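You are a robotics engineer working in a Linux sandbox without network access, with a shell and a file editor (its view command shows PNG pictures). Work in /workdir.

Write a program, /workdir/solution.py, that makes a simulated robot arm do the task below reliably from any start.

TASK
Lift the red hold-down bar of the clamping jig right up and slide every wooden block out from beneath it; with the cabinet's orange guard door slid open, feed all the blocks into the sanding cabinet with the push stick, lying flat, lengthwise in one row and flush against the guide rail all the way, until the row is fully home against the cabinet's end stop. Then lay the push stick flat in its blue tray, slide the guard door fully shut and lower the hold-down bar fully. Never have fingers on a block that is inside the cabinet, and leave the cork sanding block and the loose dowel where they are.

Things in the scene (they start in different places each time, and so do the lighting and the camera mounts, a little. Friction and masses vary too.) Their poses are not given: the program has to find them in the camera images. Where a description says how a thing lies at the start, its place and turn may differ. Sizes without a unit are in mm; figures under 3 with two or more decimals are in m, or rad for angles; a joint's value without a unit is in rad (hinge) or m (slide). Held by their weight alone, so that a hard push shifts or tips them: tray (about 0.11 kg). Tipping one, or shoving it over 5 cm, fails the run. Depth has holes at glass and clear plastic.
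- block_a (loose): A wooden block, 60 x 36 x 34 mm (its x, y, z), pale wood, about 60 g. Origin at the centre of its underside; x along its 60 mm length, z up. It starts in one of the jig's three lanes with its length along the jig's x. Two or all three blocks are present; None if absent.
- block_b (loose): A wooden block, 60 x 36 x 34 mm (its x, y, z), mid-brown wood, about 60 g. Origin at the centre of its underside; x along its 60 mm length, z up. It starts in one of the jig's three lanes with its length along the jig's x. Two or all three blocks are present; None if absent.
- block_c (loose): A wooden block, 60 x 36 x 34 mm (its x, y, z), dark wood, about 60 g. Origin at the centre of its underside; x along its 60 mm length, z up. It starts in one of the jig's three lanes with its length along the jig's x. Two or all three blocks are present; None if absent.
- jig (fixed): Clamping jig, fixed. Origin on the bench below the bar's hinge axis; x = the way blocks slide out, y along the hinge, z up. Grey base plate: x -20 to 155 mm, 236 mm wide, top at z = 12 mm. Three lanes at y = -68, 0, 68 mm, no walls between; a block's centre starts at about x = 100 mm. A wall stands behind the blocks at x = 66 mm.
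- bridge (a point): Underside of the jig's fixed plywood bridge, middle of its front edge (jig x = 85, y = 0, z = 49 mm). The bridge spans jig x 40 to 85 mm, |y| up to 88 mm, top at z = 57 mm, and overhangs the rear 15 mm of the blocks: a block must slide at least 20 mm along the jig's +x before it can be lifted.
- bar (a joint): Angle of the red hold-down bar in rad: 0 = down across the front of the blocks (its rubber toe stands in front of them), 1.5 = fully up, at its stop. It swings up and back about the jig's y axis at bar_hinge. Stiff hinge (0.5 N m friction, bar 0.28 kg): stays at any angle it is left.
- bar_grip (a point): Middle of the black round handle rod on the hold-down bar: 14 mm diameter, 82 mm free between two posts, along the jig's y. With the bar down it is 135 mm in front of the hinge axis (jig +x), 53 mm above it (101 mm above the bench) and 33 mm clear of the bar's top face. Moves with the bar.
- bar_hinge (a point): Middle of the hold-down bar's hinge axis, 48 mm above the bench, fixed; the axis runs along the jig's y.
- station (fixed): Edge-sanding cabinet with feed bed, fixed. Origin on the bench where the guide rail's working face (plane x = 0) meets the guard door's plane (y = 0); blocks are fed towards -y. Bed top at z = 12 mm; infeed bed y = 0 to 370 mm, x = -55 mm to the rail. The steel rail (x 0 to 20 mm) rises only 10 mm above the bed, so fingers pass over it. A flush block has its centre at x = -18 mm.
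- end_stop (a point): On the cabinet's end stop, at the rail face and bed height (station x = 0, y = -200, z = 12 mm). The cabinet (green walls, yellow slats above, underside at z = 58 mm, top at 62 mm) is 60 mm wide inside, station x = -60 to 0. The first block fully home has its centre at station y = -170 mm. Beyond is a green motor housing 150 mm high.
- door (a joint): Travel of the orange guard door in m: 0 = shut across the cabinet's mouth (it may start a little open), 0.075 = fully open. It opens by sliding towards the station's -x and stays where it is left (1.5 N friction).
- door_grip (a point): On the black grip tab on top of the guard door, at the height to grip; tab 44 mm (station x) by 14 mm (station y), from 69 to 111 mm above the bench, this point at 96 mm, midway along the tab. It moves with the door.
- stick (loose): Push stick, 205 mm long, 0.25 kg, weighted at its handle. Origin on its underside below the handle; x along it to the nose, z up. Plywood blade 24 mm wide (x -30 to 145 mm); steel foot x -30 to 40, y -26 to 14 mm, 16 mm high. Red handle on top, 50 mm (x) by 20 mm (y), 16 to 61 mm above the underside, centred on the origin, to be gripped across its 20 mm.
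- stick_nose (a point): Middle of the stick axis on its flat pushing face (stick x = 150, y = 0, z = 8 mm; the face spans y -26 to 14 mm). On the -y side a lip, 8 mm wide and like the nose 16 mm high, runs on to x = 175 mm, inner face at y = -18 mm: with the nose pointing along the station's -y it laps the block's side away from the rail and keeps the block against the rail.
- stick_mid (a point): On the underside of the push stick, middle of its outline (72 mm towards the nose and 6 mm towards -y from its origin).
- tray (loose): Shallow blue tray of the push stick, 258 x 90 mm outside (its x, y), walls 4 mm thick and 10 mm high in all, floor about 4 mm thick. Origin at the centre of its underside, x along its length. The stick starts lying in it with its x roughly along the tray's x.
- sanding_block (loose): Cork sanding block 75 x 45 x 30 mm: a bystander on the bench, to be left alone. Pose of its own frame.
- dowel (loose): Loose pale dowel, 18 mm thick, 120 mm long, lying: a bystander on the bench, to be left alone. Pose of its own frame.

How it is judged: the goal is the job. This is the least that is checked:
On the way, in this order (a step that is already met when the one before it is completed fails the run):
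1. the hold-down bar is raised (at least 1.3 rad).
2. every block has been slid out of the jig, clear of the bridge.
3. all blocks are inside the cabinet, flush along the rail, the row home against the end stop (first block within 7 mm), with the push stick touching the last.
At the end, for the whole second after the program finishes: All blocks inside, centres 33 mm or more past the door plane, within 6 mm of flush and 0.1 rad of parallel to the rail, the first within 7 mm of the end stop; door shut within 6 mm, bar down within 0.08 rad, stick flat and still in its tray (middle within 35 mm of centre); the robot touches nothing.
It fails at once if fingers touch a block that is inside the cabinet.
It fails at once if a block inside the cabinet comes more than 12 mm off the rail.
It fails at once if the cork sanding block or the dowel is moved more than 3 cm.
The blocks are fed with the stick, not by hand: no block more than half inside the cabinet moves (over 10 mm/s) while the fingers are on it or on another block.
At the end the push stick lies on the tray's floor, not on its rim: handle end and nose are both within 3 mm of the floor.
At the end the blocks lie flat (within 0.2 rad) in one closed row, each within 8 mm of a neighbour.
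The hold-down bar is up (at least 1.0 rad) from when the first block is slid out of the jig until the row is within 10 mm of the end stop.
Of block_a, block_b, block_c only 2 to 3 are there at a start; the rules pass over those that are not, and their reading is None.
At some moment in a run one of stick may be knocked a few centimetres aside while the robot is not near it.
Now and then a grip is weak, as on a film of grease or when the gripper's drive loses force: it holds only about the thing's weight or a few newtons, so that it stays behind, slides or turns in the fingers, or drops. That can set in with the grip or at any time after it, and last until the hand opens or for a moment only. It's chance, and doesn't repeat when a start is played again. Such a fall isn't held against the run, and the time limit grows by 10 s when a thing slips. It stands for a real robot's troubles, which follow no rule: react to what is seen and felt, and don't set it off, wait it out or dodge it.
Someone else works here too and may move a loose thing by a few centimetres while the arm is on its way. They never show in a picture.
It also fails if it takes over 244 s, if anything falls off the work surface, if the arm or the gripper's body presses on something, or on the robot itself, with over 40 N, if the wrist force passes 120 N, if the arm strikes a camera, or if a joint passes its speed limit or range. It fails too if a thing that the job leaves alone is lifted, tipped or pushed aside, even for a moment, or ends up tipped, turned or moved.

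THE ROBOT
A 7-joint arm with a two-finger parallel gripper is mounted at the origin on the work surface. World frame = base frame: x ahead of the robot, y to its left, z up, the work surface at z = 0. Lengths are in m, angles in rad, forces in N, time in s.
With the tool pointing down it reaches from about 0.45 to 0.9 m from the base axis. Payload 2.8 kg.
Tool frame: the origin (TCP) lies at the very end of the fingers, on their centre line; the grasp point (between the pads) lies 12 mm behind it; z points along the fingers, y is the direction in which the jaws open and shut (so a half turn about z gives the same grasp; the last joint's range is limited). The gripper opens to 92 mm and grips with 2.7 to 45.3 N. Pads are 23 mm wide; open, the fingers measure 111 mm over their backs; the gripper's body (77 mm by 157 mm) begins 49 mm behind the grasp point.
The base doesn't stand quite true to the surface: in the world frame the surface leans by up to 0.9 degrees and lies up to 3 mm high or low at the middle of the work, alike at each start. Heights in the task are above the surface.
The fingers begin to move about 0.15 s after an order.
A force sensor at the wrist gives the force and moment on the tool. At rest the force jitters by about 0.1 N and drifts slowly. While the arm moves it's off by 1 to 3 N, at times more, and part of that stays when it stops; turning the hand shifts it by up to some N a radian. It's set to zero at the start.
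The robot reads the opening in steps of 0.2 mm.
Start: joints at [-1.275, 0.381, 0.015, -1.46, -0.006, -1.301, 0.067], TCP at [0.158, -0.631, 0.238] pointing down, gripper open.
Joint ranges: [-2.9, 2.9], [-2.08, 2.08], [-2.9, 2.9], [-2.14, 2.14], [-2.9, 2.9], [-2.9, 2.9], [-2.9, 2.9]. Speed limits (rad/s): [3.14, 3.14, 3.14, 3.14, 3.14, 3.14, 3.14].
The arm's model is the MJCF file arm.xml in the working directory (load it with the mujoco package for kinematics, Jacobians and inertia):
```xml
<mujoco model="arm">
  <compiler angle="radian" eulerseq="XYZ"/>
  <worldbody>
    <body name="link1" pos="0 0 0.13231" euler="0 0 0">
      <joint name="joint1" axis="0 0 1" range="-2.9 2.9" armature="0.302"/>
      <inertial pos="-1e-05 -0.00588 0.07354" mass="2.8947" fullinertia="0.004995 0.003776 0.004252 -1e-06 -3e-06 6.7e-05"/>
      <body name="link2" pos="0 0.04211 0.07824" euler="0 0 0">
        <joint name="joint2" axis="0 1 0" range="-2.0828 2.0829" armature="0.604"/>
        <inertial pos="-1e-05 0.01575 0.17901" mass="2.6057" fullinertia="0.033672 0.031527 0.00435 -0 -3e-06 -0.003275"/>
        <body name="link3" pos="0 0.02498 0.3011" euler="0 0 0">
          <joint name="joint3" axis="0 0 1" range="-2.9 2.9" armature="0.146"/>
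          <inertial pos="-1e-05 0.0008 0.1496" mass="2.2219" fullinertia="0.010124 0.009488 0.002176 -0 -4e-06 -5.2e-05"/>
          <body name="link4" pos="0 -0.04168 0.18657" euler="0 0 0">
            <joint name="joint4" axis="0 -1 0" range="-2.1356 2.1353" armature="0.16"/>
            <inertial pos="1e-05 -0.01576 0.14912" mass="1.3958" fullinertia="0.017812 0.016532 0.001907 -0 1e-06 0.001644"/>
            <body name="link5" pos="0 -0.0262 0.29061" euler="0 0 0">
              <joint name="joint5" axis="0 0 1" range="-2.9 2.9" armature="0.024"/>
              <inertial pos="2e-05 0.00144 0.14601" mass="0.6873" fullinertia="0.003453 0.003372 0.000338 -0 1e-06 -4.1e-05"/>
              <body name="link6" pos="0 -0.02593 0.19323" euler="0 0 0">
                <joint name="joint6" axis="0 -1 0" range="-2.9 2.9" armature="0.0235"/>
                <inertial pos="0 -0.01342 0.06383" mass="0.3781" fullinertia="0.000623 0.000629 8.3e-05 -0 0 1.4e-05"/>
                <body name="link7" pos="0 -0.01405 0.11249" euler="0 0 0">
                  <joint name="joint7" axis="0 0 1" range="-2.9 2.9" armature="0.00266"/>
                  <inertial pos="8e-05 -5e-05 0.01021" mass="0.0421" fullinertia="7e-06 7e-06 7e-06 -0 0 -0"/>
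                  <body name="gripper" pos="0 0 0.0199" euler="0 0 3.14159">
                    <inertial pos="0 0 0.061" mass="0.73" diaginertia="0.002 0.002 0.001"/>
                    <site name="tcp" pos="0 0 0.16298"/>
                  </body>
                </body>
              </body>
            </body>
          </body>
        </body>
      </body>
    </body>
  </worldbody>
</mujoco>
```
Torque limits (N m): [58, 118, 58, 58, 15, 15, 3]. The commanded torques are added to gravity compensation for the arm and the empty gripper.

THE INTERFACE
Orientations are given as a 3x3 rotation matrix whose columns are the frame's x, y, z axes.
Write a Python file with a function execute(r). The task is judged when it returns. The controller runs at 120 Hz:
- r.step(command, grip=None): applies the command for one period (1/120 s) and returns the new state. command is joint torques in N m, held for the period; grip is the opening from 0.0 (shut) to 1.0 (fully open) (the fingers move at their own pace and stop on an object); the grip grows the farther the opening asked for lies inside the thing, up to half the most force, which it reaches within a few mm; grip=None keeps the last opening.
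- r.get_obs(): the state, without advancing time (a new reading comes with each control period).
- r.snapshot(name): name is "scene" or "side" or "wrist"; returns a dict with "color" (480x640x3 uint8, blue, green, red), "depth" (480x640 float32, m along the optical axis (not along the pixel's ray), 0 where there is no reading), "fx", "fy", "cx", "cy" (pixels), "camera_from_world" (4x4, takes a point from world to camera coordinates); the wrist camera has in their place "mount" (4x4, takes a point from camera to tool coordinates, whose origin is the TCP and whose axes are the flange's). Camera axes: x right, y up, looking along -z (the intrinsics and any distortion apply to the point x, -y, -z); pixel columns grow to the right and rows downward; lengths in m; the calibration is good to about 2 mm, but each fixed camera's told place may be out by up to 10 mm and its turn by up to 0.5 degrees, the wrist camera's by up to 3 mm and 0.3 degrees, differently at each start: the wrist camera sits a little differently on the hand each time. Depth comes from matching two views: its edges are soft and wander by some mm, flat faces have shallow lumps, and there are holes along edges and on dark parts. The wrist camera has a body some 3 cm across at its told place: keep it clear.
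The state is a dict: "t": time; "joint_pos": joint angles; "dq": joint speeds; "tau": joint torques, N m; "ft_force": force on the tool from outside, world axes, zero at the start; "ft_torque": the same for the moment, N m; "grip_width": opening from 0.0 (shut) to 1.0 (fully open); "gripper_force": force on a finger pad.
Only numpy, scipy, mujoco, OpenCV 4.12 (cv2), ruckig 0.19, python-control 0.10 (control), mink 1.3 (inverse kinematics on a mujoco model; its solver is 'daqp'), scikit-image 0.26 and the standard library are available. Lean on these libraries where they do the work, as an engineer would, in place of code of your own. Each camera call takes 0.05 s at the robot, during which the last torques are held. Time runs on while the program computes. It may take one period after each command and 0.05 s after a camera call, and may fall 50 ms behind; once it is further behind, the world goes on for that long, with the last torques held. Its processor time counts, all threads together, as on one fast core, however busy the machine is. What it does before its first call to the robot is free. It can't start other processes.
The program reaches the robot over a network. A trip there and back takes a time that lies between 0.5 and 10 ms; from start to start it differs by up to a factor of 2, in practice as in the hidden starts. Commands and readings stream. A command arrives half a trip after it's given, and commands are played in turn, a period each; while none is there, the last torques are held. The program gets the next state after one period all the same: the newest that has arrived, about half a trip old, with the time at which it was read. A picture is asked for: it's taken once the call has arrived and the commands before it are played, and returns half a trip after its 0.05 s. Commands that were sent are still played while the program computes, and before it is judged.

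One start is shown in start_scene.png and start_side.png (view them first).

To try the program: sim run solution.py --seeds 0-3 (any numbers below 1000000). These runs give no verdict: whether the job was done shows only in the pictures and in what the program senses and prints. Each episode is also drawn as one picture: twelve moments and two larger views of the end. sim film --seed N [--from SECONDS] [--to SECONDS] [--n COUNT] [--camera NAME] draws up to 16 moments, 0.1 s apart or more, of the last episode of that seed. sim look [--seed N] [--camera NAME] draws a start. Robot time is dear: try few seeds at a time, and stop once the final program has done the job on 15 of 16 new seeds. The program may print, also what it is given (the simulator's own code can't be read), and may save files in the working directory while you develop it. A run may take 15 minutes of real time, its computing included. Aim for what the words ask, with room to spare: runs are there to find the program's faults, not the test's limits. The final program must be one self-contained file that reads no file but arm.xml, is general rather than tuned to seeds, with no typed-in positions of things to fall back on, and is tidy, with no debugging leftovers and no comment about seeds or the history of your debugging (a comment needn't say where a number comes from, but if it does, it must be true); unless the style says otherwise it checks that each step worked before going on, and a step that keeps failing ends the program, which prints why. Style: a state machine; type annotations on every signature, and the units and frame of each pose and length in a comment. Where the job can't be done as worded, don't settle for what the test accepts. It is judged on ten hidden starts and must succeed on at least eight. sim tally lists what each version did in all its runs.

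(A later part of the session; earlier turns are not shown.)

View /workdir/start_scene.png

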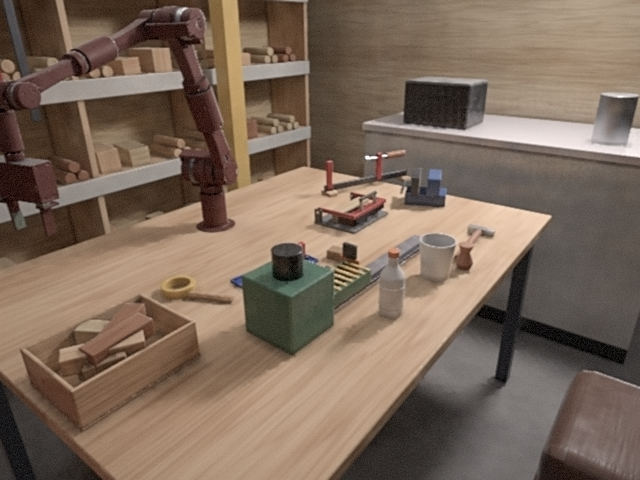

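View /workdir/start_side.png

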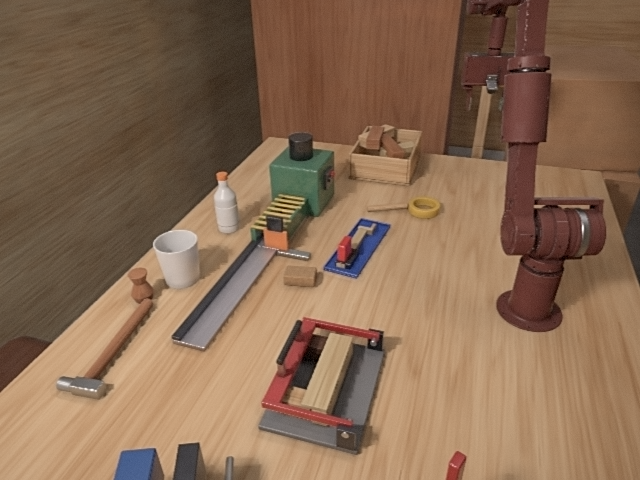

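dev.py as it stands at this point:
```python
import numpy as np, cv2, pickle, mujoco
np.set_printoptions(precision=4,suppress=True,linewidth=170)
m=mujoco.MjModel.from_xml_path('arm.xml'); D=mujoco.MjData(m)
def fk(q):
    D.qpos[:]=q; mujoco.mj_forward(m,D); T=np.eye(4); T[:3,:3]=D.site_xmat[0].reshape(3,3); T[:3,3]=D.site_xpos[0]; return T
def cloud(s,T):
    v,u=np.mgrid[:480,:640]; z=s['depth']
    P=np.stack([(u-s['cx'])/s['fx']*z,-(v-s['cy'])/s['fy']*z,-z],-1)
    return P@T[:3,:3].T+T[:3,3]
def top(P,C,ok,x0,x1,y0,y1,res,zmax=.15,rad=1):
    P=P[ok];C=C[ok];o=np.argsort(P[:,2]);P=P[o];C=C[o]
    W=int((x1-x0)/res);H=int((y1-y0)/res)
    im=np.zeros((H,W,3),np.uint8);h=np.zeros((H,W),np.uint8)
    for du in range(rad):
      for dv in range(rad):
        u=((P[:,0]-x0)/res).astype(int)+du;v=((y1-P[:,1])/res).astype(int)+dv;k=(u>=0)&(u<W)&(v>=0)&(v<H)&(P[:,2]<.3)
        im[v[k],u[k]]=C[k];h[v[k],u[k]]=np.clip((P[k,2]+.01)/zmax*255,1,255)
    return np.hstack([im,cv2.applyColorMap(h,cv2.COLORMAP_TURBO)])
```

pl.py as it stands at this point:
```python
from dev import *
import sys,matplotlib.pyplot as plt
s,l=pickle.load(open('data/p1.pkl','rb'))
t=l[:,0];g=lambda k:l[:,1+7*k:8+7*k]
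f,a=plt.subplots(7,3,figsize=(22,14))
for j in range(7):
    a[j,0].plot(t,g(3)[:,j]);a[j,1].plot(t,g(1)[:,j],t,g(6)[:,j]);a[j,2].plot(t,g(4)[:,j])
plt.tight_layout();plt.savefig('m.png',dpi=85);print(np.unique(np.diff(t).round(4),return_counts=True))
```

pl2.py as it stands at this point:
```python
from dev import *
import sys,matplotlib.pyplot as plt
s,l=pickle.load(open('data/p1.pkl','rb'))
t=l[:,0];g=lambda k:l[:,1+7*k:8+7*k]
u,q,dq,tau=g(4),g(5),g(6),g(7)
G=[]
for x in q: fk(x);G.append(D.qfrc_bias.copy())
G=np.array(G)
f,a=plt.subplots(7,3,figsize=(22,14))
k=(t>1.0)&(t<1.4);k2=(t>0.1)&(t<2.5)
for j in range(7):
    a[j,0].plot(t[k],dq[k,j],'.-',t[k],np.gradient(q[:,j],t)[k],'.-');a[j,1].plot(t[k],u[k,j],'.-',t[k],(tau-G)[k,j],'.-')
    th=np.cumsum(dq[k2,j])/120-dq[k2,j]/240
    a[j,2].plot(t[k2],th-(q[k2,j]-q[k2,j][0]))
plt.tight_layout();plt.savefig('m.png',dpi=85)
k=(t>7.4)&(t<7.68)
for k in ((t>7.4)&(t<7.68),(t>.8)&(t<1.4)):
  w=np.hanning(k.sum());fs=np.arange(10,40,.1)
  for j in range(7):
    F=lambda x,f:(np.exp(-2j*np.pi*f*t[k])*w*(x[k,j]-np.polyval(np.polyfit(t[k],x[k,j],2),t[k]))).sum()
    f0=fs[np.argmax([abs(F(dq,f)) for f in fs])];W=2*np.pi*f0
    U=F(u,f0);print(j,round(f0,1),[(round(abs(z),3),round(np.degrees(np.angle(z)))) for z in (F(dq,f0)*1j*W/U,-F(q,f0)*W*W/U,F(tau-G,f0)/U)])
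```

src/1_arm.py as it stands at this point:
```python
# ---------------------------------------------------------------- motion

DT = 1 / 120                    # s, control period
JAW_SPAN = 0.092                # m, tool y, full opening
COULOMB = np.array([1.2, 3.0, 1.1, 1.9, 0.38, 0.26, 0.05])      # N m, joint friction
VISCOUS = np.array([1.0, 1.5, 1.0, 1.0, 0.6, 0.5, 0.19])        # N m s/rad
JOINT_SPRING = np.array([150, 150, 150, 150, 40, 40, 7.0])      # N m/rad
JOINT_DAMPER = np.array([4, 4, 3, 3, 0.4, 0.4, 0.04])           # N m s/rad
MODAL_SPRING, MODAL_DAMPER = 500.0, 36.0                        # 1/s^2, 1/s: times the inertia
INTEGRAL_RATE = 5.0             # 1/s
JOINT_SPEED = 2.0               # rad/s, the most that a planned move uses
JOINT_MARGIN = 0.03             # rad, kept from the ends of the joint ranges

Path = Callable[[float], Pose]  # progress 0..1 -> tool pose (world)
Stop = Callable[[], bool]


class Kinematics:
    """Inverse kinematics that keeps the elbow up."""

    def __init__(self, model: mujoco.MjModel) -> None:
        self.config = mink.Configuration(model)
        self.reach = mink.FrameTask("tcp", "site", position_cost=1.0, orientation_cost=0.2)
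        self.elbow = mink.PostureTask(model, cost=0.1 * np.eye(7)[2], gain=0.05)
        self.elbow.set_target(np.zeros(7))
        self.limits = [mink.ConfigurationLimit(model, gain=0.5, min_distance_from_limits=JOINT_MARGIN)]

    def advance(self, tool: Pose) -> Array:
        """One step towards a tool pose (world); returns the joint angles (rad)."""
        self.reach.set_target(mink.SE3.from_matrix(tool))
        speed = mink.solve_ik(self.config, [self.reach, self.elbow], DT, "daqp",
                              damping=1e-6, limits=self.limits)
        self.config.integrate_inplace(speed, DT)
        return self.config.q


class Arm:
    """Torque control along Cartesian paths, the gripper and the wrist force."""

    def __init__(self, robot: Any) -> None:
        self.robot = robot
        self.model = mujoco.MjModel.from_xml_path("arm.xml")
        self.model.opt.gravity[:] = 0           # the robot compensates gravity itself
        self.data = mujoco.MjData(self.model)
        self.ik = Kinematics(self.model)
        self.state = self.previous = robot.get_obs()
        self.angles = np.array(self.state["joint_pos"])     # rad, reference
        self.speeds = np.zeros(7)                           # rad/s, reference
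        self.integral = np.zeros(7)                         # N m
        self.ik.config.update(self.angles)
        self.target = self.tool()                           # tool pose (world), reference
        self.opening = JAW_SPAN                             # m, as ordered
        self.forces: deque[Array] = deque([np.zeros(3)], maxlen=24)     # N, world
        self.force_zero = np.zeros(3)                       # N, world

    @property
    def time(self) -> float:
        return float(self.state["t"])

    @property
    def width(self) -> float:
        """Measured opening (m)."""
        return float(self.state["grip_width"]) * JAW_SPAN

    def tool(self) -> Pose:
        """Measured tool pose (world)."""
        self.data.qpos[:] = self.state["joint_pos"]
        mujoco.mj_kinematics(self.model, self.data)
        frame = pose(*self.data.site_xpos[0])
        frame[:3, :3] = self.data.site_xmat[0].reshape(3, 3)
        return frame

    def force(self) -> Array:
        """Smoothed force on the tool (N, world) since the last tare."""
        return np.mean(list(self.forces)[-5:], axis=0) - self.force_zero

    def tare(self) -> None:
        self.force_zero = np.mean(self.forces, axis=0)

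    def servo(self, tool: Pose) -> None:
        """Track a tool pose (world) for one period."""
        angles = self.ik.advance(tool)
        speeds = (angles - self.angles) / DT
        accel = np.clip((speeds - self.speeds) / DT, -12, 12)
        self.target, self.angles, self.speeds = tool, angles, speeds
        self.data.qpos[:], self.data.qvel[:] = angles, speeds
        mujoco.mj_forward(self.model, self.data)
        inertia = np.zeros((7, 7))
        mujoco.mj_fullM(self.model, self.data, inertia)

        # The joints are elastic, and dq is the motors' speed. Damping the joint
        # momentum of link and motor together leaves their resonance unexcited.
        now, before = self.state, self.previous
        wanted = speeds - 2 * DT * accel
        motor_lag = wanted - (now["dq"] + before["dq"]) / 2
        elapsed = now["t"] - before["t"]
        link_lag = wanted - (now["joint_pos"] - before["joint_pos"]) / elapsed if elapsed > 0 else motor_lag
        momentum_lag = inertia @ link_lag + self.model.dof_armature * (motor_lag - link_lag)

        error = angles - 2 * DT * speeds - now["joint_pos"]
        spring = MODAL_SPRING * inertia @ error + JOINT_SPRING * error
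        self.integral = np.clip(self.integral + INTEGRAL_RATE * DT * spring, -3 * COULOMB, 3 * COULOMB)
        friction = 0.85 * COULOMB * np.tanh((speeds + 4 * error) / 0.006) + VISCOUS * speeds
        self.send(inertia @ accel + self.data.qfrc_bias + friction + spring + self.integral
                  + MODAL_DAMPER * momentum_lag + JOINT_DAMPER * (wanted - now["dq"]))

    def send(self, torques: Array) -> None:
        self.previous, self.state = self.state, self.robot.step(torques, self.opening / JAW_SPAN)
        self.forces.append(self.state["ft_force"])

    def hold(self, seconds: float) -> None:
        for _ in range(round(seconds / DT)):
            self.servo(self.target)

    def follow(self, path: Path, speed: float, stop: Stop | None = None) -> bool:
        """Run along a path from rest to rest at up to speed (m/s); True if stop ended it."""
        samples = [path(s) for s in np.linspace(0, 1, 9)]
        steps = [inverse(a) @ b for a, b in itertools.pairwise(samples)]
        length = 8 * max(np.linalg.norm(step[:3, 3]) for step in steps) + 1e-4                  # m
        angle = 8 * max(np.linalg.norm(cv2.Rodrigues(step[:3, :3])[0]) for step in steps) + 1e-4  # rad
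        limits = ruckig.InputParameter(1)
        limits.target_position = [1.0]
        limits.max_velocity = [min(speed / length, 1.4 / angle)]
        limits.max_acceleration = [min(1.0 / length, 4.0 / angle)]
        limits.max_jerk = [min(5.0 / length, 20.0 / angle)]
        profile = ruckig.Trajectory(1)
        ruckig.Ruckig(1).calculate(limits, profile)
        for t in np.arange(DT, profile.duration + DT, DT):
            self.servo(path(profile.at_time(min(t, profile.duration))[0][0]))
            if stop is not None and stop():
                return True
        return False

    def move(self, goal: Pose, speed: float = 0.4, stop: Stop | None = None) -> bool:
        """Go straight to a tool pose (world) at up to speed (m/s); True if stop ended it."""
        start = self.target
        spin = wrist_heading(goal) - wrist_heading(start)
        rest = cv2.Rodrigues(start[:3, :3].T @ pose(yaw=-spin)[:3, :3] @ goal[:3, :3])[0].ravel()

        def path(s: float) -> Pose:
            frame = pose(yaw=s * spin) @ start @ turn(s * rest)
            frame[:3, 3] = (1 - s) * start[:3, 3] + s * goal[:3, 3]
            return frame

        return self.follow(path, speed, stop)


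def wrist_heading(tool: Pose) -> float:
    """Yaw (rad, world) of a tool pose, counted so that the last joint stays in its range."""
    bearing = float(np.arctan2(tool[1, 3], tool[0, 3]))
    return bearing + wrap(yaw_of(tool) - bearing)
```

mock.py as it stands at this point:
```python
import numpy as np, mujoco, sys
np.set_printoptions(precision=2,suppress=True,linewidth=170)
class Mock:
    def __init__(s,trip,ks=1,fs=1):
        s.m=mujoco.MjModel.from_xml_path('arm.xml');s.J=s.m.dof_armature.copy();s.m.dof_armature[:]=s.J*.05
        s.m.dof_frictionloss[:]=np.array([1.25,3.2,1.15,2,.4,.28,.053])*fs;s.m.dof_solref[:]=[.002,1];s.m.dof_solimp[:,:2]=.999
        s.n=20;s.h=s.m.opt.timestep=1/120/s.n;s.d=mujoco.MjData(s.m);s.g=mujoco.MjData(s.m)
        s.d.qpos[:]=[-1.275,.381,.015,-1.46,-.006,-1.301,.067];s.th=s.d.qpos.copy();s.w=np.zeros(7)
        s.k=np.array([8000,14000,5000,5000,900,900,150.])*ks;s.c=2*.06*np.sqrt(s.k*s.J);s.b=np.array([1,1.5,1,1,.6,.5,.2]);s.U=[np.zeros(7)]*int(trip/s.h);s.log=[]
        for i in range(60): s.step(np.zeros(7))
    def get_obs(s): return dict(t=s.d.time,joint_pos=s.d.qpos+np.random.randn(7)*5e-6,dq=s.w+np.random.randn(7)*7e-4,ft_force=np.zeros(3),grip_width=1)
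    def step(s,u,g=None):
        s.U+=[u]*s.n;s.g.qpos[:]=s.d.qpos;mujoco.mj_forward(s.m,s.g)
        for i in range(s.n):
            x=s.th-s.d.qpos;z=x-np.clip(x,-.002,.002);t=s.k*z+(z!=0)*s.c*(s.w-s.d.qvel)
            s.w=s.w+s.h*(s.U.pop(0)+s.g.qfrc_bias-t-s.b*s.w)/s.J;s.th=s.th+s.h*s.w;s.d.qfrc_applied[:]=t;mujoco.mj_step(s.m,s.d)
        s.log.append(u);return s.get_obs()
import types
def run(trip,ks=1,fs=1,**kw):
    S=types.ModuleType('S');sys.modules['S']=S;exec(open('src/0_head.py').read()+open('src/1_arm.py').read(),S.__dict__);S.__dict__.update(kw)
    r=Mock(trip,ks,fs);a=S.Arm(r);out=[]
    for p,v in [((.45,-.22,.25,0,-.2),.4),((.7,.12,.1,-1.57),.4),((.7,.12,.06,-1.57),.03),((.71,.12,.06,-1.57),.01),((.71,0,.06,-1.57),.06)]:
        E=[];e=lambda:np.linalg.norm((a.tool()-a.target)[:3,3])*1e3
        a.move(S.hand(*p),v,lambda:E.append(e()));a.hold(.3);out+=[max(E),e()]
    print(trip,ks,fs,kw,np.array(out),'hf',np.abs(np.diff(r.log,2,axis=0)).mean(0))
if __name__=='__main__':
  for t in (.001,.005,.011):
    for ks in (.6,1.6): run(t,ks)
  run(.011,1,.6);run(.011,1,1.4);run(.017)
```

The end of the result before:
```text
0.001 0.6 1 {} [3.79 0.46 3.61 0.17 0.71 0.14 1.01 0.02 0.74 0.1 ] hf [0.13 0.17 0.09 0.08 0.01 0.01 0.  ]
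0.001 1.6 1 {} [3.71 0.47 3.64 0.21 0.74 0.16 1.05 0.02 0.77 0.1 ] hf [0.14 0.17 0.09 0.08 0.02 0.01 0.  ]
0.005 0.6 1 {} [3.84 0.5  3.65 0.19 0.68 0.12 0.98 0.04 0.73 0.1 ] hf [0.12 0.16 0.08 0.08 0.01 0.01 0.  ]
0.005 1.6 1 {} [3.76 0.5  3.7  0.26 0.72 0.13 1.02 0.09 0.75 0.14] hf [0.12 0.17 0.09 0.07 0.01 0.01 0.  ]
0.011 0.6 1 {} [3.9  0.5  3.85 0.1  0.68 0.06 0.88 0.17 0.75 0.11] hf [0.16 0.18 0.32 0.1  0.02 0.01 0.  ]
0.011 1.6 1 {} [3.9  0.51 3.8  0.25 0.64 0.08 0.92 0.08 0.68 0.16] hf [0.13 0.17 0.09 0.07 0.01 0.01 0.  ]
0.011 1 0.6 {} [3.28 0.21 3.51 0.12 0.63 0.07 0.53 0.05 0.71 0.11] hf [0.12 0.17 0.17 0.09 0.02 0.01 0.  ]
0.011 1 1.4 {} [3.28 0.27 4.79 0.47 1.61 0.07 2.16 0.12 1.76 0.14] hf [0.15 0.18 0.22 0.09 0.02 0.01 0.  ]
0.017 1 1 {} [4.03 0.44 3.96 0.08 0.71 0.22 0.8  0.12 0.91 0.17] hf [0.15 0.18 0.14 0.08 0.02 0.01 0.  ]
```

```bash
cd /workdir; sed -i 's/\[4, 4, 3, 3, 0.4/[3, 4, 2, 3, 0.4/' src/1_arm.py; cat > src/p2.py <<'E'
import pickle,time,glob
def execute(r):
    a=Arm(r); shots=[r.snapshot('side')]; log=[]
    send=a.send
    def s2(u):
        o=a.state; log.append(np.r_[o['t'],a.angles,a.speeds,a.speeds,a.angles-2*DT*a.speeds-o['joint_pos'],u,o['joint_pos'],o['dq'],o['tau'],o['ft_force'],o['ft_torque'],o['grip_width'],o['gripper_force']]); send(u)
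    a.send=s2
    for i,p in enumerate([(.42,-.2,.25,0,-.2),(.44,-.22,.17,-1.57,0),(.63,.05,.25,0,-.2),(.64,.12,.2,-1.57,0),(.64,.2,.2,1.57,0),(.43,.3,.25,0,0),(.46,.3,.17,0,0),(.44,.3,.2,1.57,0),(.44,.3,.2,-1.57,0)]):
        if i==8: a.opening=0
        a.move(hand(*p)); a.hold(.3); print(a.time,((a.tool()-a.target)[:3,3]*1e3).round(2))
        s=r.snapshot('wrist'); s['q']=a.state['joint_pos']; shots.append(s)
    a.move(shifted(a.target,.04*X),.02);a.hold(.3);a.opening=.092;a.move(shifted(a.target,-.04*Z),.02);a.hold(.3)
    pickle.dump((shots,np.array(log)),open('data/p2_%d.pkl'%(shots[0]['cx']*1000),'wb'));print(shots[0]['cx'])
E
cat src/0_head.py src/1_arm.py src/p2.py > probe2.py; sim run probe2.py --seeds 0-1; ls data
```

```text
seed 0: ran (26.17 s)
  peaks (forces smoothed over 0.04 s; joint_speed as a share of its limit): {'wrist_N': 4.35, 'joint_speed': 0.6}
  printed:
    2.225 [-0.85 -1.19 -0.15]
    4.2667 [-1.33 -0.49 -0.05]
    6.3167 [-0.18 -0.18  0.  ]
    8.3583 [-0.09 -1.27  0.1 ]
    11.525 [-0.2   1.8  -0.25]
    13.5583 [ 0.05  0.18 -0.01]
    14.7417 [1.21 0.3  0.27]
    16.775 [ 0.06  0.17 -0.36]
    19.9333 [-1.51  1.82  0.07]
    321.86531513089636
seed 1: ran (26.09 s)
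  peaks (forces smoothed over 0.04 s; joint_speed as a share of its limit): {'wrist_N': 2.55, 'joint_speed': 0.59}
  printed:
    2.2167 [ 0.02  0.16 -0.09]
    4.2583 [-0.46 -0.01 -0.06]
    6.2917 [-0.2  -0.19  0.01]
    8.3333 [-0.31  0.03  0.2 ]
    11.4833 [-0.37  0.82 -0.1 ]
    13.5083 [0.15 0.11 0.01]
    14.6917 [ 1.23 -0.82  0.23]
    16.7167 [ 0.07  0.7  -0.24]
    19.8667 [ 0.14  0.76 -0.03]
    321.86531513089636
seed 0 drawn, picture: /workdir/pics/film_5_0.png
seed 1 drawn, picture: /workdir/pics/film_5_1.png
2 run
p0.pkl
p1.pkl
p2_321865.pkl
```

```bash
cd /workdir; mv data/p2_321865.pkl data/p2.pkl; cat > pl.py <<'E'
from dev import *
import sys,matplotlib.pyplot as plt
s,l=pickle.load(open('data/p2.pkl','rb'))
t=l[:,0];g=lambda k:l[:,1+7*k:8+7*k]
f,a=plt.subplots(8,2,figsize=(22,14))
for j in range(7):
    a[j,0].plot(t,g(3)[:,j]);a[j,1].plot(t,g(4)[:,j])
a[7,0].plot(t,l[:,57:60]);a[7,1].plot(t,l[:,63:65])
plt.tight_layout();plt.savefig('m2.png',dpi=85);print(np.unique(np.diff(t).round(4),return_counts=True))
im=[i['color'] for i in s[1:10]]
cv2.imwrite('m.png',np.vstack([np.hstack(im[i:i+3]) for i in (0,3,6)]))
print(s[1]['mount'])
E
python pl.py
```

View /workdir/m.png

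View /workdir/m2.png

```text
(array([0.0083, 0.0084, 0.0583, 0.0584, 0.0666, 0.0667]), array([1933,  967,    3,    3,    3,    1]))
[[ 0.001   0.9616  0.2745  0.0709]
 [ 1.     -0.001  -0.      0.0217]
 [ 0.0003  0.2745 -0.9616 -0.1426]
 [ 0.      0.      0.      1.    ]]
```

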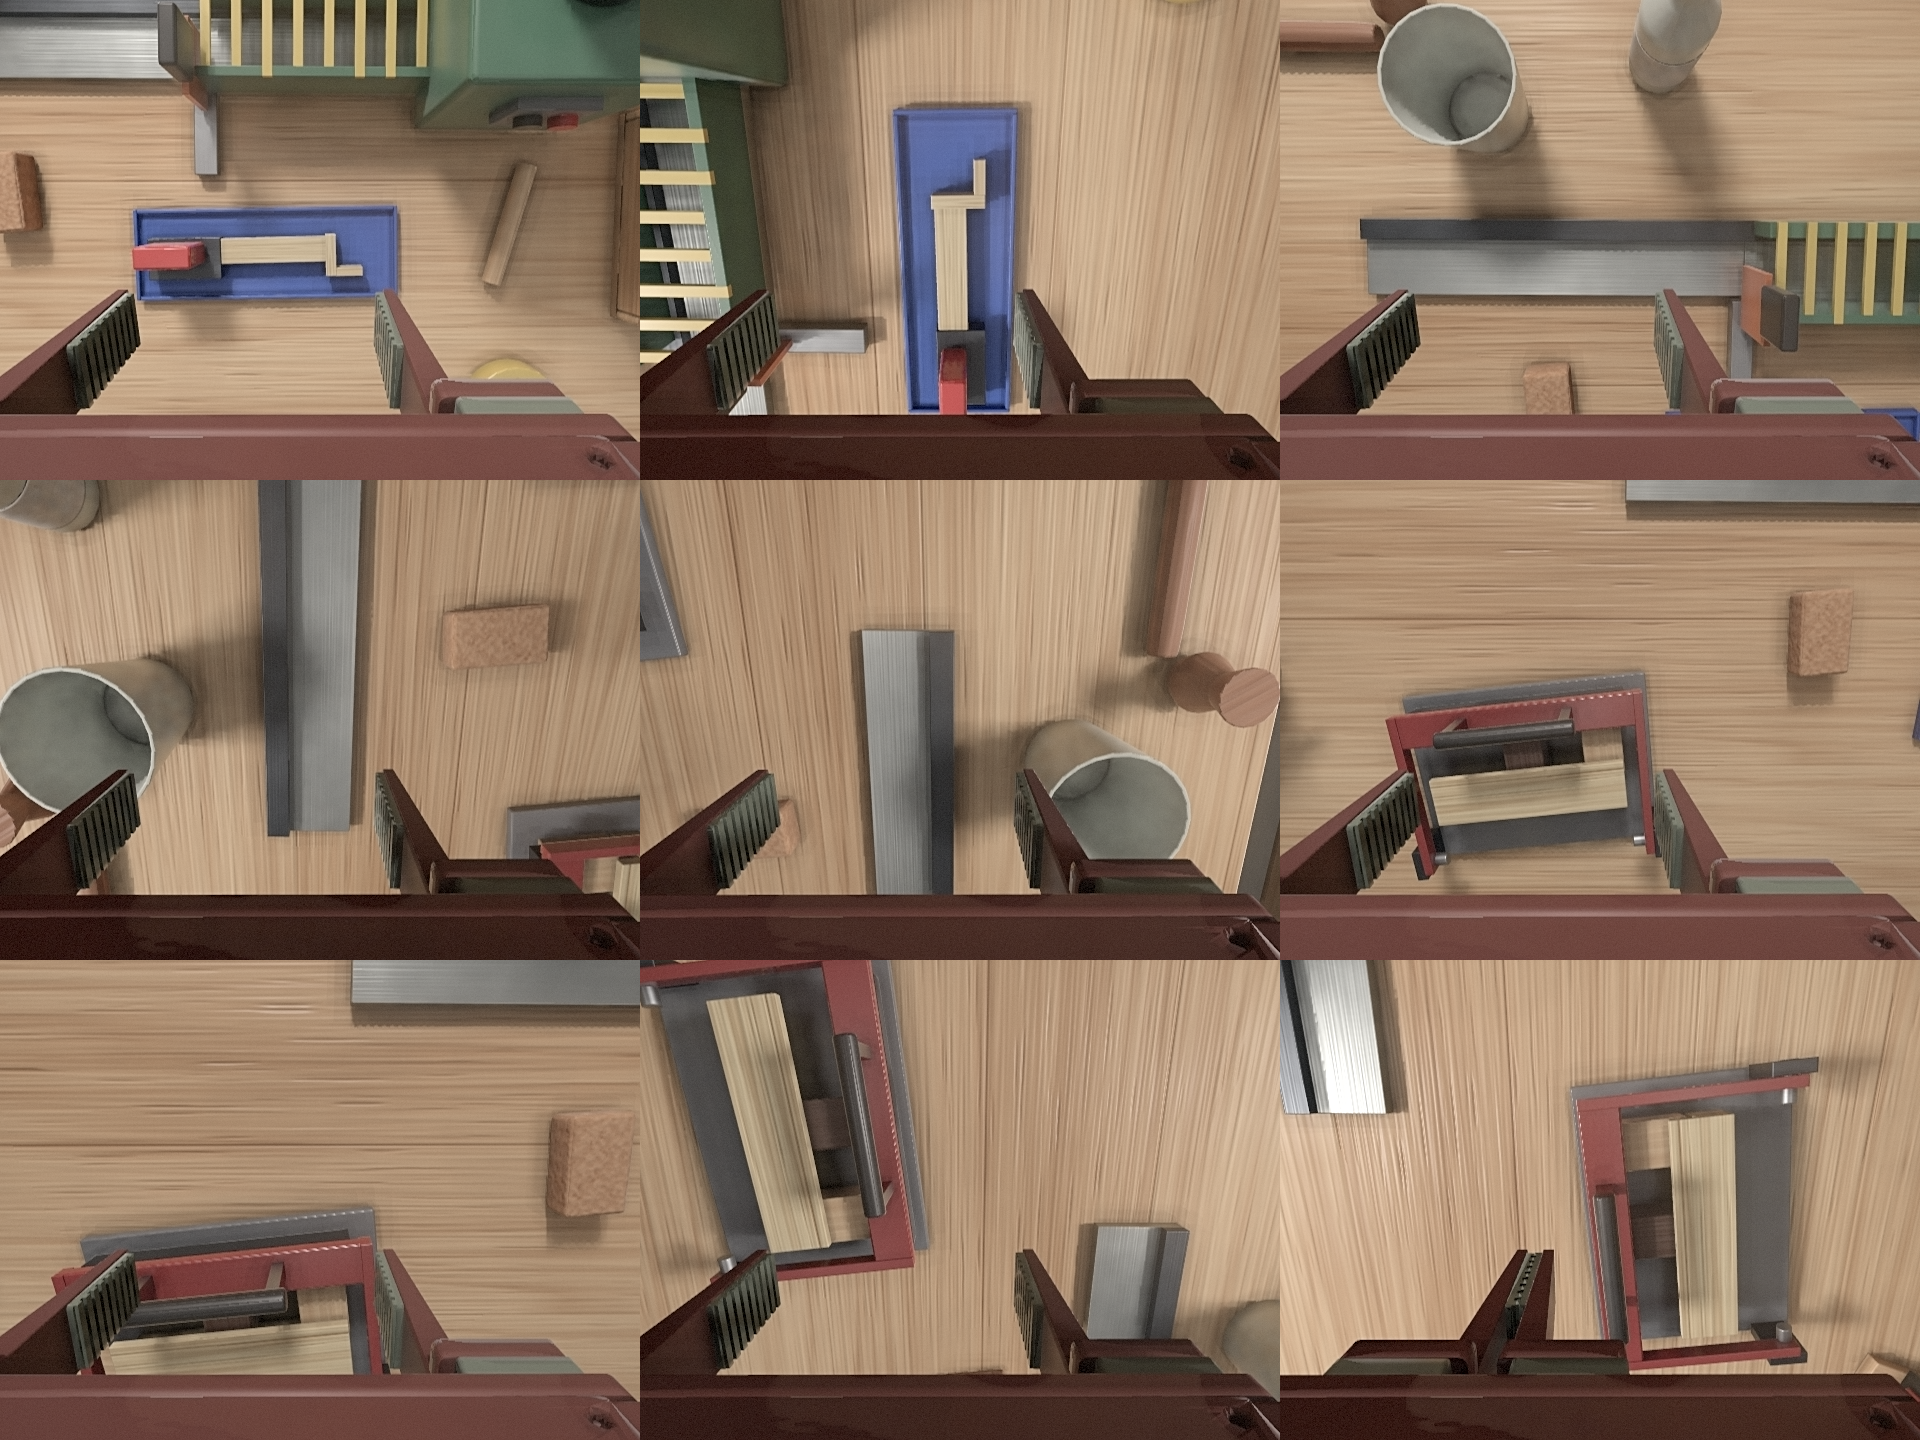

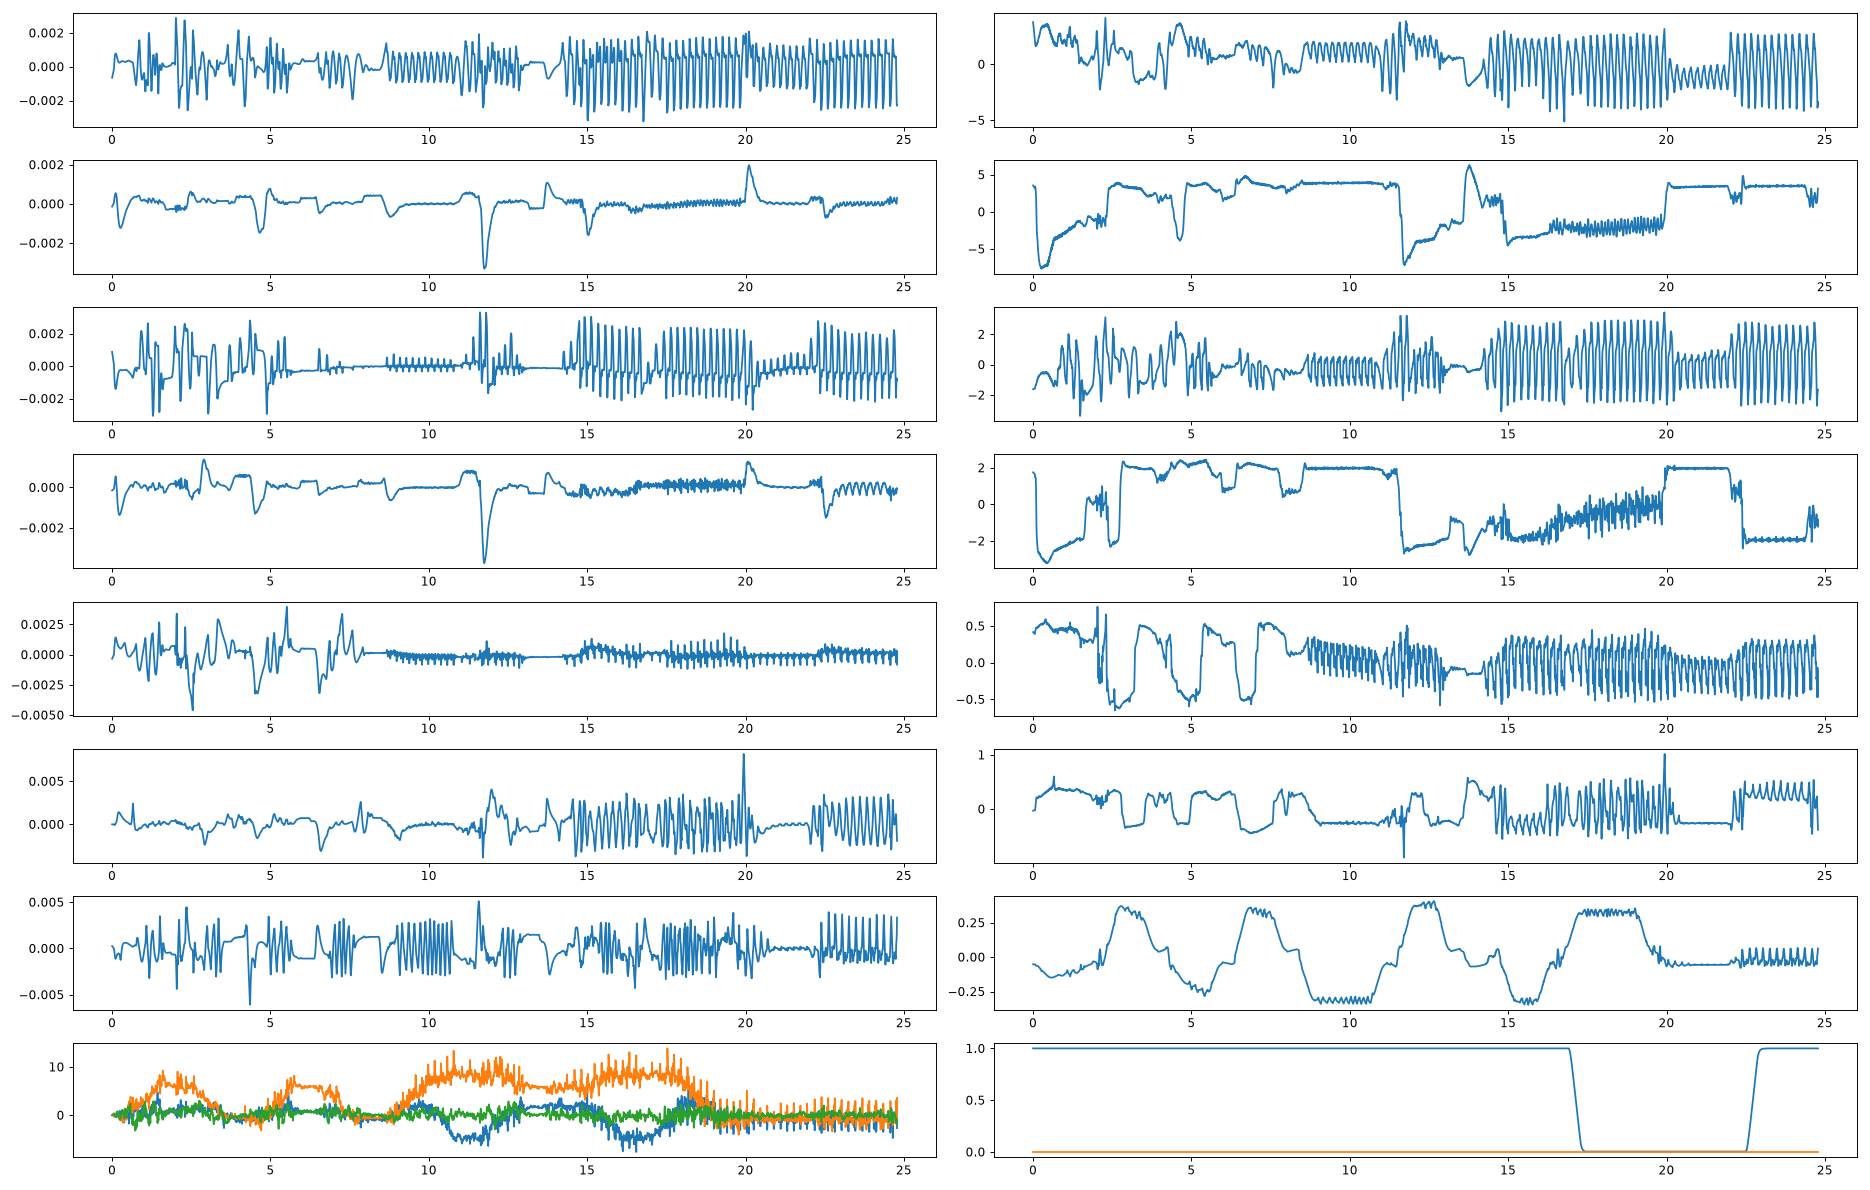

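```bash
cd /workdir; cat > pl2.py <<'E'
from dev import *
import matplotlib.pyplot as plt
from scipy.ndimage import gaussian_filter1d as gf
s,l=pickle.load(open('data/p2.pkl','rb'))
t=l[:,0];g=lambda k:l[:,1+7*k:8+7*k]
u,q,dq,tau=g(4),g(5),g(6),g(7)
f,a=plt.subplots(7,2,figsize=(22,14))
dt=np.diff(t)[:,None];dth=(dq[1:]+dq[:-1])/2*dt;dl=np.diff(q,axis=0);dth[dt[:,0]>.01]=dl[dt[:,0]>.01]
A,B=gf(dth,30,axis=0),gf(dl,30,axis=0);k=(A*B).sum(0)/(A*A).sum(0);print(k)
x=np.cumsum(dth*k-dl,0);w=(t[1:]>22.5)&(t[1:]<24)
for j in range(7):
    a[j,0].plot(t[1:],x[:,j]);a[j,1].plot(t[1:][w],x[w,j]-x[w,j].mean(),t[1:][w],-g(3)[1:][w,j])
plt.tight_layout();plt.savefig('m.png',dpi=80)
E
python pl2.py
```

View /workdir/m.png

```text
[1.0176 1.0118 0.9807 1.0212 1.0738 1.0716 1.2061]
```

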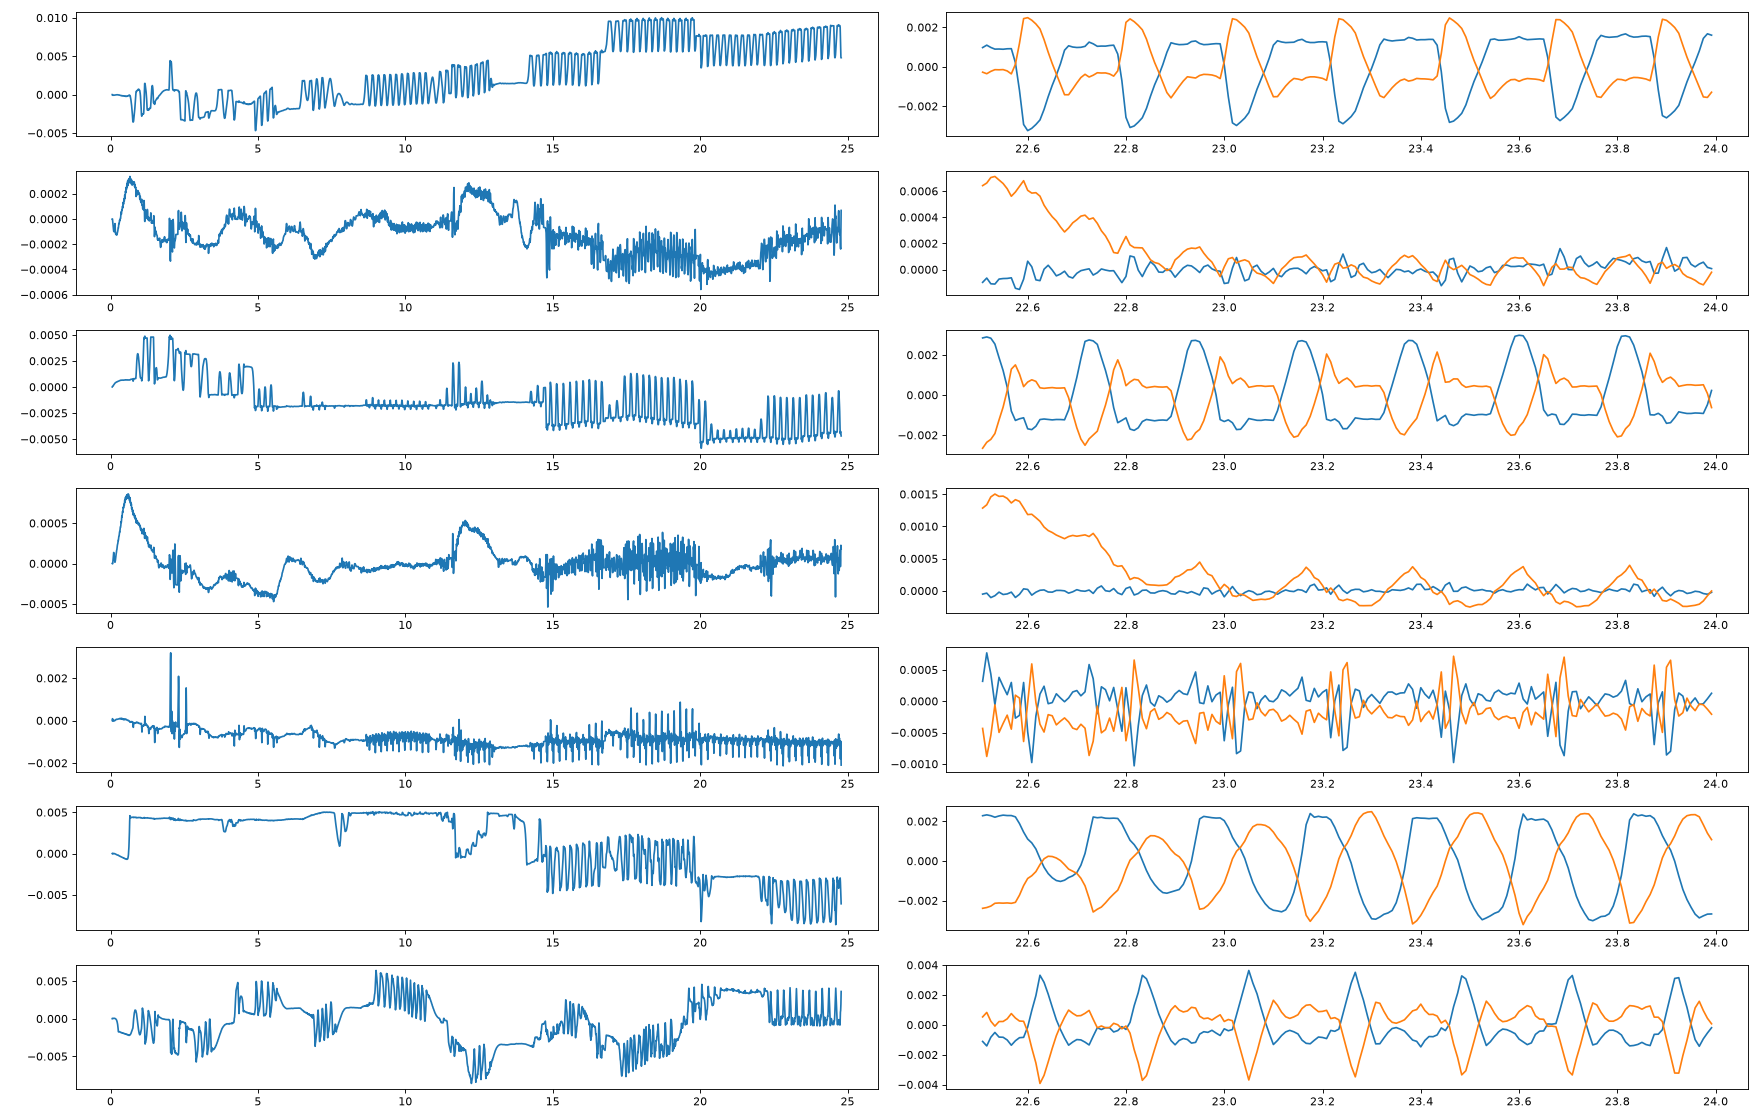

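```bash
cd /workdir; python - <<'E'
s=open('src/1_arm.py').read()
a=s.index("        # The joints are elastic"); b=s.index("    def send(")
s=s[:a]+'''        # The gears are elastic and have play; dq is read at the motors, joint_pos at
        # the links. The fast loop acts on the motors and only drifts towards the links.
        now, before = self.state, self.previous
        motor_speeds = MOTOR_SPEED_SCALE * (now["dq"] + before["dq"]) / 2
        link_speeds = motor_speeds
        if abs(now["t"] - before["t"] - DT) < DT / 2:
            link_speeds = (now["joint_pos"] - before["joint_pos"]) / DT
        self.play += DT * (motor_speeds - link_speeds - self.play / PLAY_MEMORY)
        error = angles - 2 * DT * speeds - now["joint_pos"] - self.play

        # Damping the momentum of link and motor together leaves their resonance unexcited.
        wanted = speeds - 2 * DT * accel
        momentum_lag = inertia @ (wanted - link_speeds) + MIX * self.model.dof_armature * (link_speeds - motor_speeds)
        damping = MODAL_DAMPER * momentum_lag + JOINT_DAMPER * (wanted - MOTOR_SPEED_SCALE * now["dq"])

        spring = MODAL_SPRING * inertia @ error + JOINT_SPRING * error
        self.integral = np.clip(self.integral + INTEGRAL_RATE * DT * spring, -INTEGRAL_LIMIT, INTEGRAL_LIMIT)
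        friction = 0.85 * COULOMB * np.tanh((speeds + LAM * error) / 0.006) + VISCOUS * speeds
        self.send(inertia @ accel + self.data.qfrc_bias + friction + spring + self.integral + damping)

'''+s[b:]
s=s.replace("JOINT_SPEED = 2.0               # rad/s, the most that a planned move uses\n",'''INTEGRAL_LIMIT = np.array([6, 10, 5, 8, 2.5, 2.5, 0.3])         # N m
MOTOR_SPEED_SCALE = np.array([1.018, 1.012, 1.02, 1.021, 1.074, 1.072, 1.206])  # true / read
PLAY_MEMORY = 0.4               # s
MIX=1
LAM=4
''')
s=s.replace("        self.ik.config.update(self.angles)\n","        self.play = np.zeros(7)                             # rad, motor ahead of link\n        self.ik.config.update(self.angles)\n")
open('src/1_arm.py','w').write(s)
s=open('mock.py').read()
s=s.replace("s.m.dof_frictionloss[:]=np.array([1.25,3.2,1.15,2,.4,.28,.053])*fs;","s.F=np.array([1.25,3.2,1.15,2,.4,.28,.053])*fs;s.m.dof_damping[:]=s.J*.5;s.m.opt.gravity[:2]=[.05,.08];")
s=s.replace("s.w=s.w+s.h*(s.U.pop(0)+s.g.qfrc_bias-t-s.b*s.w)/s.J;","s.w=s.w+s.h*(s.U.pop(0)+s.g.qfrc_bias-t-s.b*s.w)/s.J;f=s.h*s.F/s.J;s.w-=np.clip(s.w,-f,f);")
s=s.replace("dq=s.w+","dq=s.w/np.array([1.018, 1.012, 1.02, 1.021, 1.074, 1.072, 1.206])+")
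s=s.replace("a.hold(.3);out+=[max(E),e()]","a.hold(.2);F=[(a.hold(1/120),e())[1] for i in range(36)];out+=[max(E),max(F)]").replace("((.71,0,.06,-1.57),.06)]","((.71,0,.06,-1.57),.06),((.44,.3,.2,-1.57),.4),((.44,.3,.16,-1.57),.02)]")
s=s[:s.index("if __name__")]+'''
def f(a): run(*a[0],**a[1])
if __name__=='__main__':
  from multiprocessing import Pool
  J=[((.005,),dict(PLAY_MEMORY=.01))]+[((t,),dict(MIX=m,LAM=l,PLAY_MEMORY=p)) for t in (.01,) for m in (1,1.6) for l in (0,1.5,4) for p in (.25,.6)]
  Pool(4).map(f,J,1)
'''
open('mock.py','w').write(s)
E
OMP_NUM_THREADS=1 python mock.py
```

```text
0.01 1 1 {'MIX': 1, 'LAM': 1.5, 'PLAY_MEMORY': 0.25} [5.21 0.6  5.56 3.26 3.96 4.23 4.29 4.4  4.76 3.77 5.31 2.49 1.49 0.36] hf [4.99 0.27 3.72 0.16 0.63 0.04 0.01]
0.01 1 1 {'MIX': 1, 'LAM': 4, 'PLAY_MEMORY': 0.6} [6.28 1.46 6.29 3.81 3.91 3.75 4.13 4.34 3.5  3.56 4.99 1.13 1.5  1.21] hf [5.73 0.29 4.56 0.17 0.81 0.05 0.01]
0.01 1 1 {'MIX': 1.6, 'LAM': 1.5, 'PLAY_MEMORY': 0.25} [   5.15    0.59    6.91    8.7    21.87   29.28  986.86 1593.45 1593.44 1585.84 1585.83 1393.4  1430.16 1430.16] hf [3.60e+132 2.12e+131 3.08e+132 6.44e+131 4.60e+131 1.46e+131 4.04e+129]
0.01 1 1 {'MIX': 1, 'LAM': 0, 'PLAY_MEMORY': 0.25} [4.72 0.62 4.67 0.39 0.77 0.15 1.95 0.32 2.4  1.38 4.64 0.7  1.99 0.15] hf [0.17 0.15 0.09 0.07 0.02 0.01 0.  ]
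0.01 1 1 {'MIX': 1, 'LAM': 4, 'PLAY_MEMORY': 0.25} [5.51 1.05 5.82 3.75 4.71 4.76 4.73 4.89 5.02 4.51 5.57 0.91 1.32 1.2 ] hf [5.97 0.29 4.71 0.17 0.84 0.05 0.01]
0.01 1 1 {'MIX': 1.6, 'LAM': 1.5, 'PLAY_MEMORY': 0.6} [   7.68    2.81    6.88   11.33   20.01   25.97   97.74 1700.82 1721.68 1585.84 1585.83 1393.4  1430.16 1430.16] hf [7.80e+123 5.89e+122 6.99e+123 1.46e+123 1.05e+123 3.29e+122 8.80e+120]
0.005 1 1 {'PLAY_MEMORY': 0.01} [3.79 0.54 4.21 0.27 0.65 0.26 2.08 0.08 1.43 2.09 3.81 1.64 2.7  2.75] hf [0.14 0.14 0.1  0.07 0.02 0.01 0.  ]
0.01 1 1 {'MIX': 1, 'LAM': 1.5, 'PLAY_MEMORY': 0.6} [6.01 0.86 5.65 1.32 1.22 0.31 1.68 0.16 1.78 1.76 4.35 0.76 1.84 0.18] hf [0.2  0.15 0.11 0.07 0.02 0.01 0.  ]
0.01 1 1 {'MIX': 1.6, 'LAM': 0, 'PLAY_MEMORY': 0.6} [   5.21    0.9     6.25    9.11   14.18   17.24   30.54   74.29 1694.28 1585.84 1585.84 1393.4  1430.15 1430.16] hf [9.34e+114 6.96e+113 7.58e+114 1.53e+114 1.11e+114 3.27e+113 1.04e+112]
0.01 1 1 {'MIX': 1.6, 'LAM': 4, 'PLAY_MEMORY': 0.6} [   5.91    2.76    7.57    9.41   20.14   25.21   57.67  531.34 1713.58 1585.84 1585.84 1393.4  1430.16 1430.16] hf [3.38e+122 2.40e+121 2.76e+122 5.55e+121 4.06e+121 1.18e+121 3.77e+119]
0.01 1 1 {'MIX': 1, 'LAM': 0, 'PLAY_MEMORY': 0.6} [5.56 1.03 6.28 1.05 0.78 0.18 2.04 0.38 2.64 0.99 4.82 0.68 2.03 0.21] hf [0.18 0.15 0.1  0.07 0.02 0.01 0.  ]
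0.01 1 1 {'MIX': 1.6, 'LAM': 0, 'PLAY_MEMORY': 0.25} [   4.34    0.76    4.53    7.83   17.74   23.79  179.62 1593.45 1593.41 1585.84 1585.83 1393.4  1430.16 1430.16] hf [2.71e+128 2.12e+127 2.45e+128 5.15e+127 3.67e+127 1.16e+127 3.07e+125]
0.01 1 1 {'MIX': 1.6, 'LAM': 4, 'PLAY_MEMORY': 0.25} [   6.83    2.51    7.49   10.3    25.94   36.08 1812.28 1593.45 1593.44 1585.84 1585.83 1393.4  1430.16 1430.16] hf [3.75e+137 2.53e+136 3.38e+137 7.09e+136 5.06e+136 1.59e+136 4.23e+134]
WARNING: Nan, Inf or huge value in QACC at DOF 3. The simulation is unstable. Time = 8.5933.

WARNING: Nan, Inf or huge value in QACC at DOF 0. The simulation is unstable. Time = 9.3054.

WARNING: Nan, Inf or huge value in QACC at DOF 4. The simulation is unstable. Time = 8.7846.

WARNING: Nan, Inf or huge value in QACC at DOF 2. The simulation is unstable. Time = 8.3921.

WARNING: Nan, Inf or huge value in QACC at DOF 1. The simulation is unstable. Time = 8.0883.

WARNING: Nan, Inf or huge value in QACC at DOF 2. The simulation is unstable. Time = 8.8850.
```

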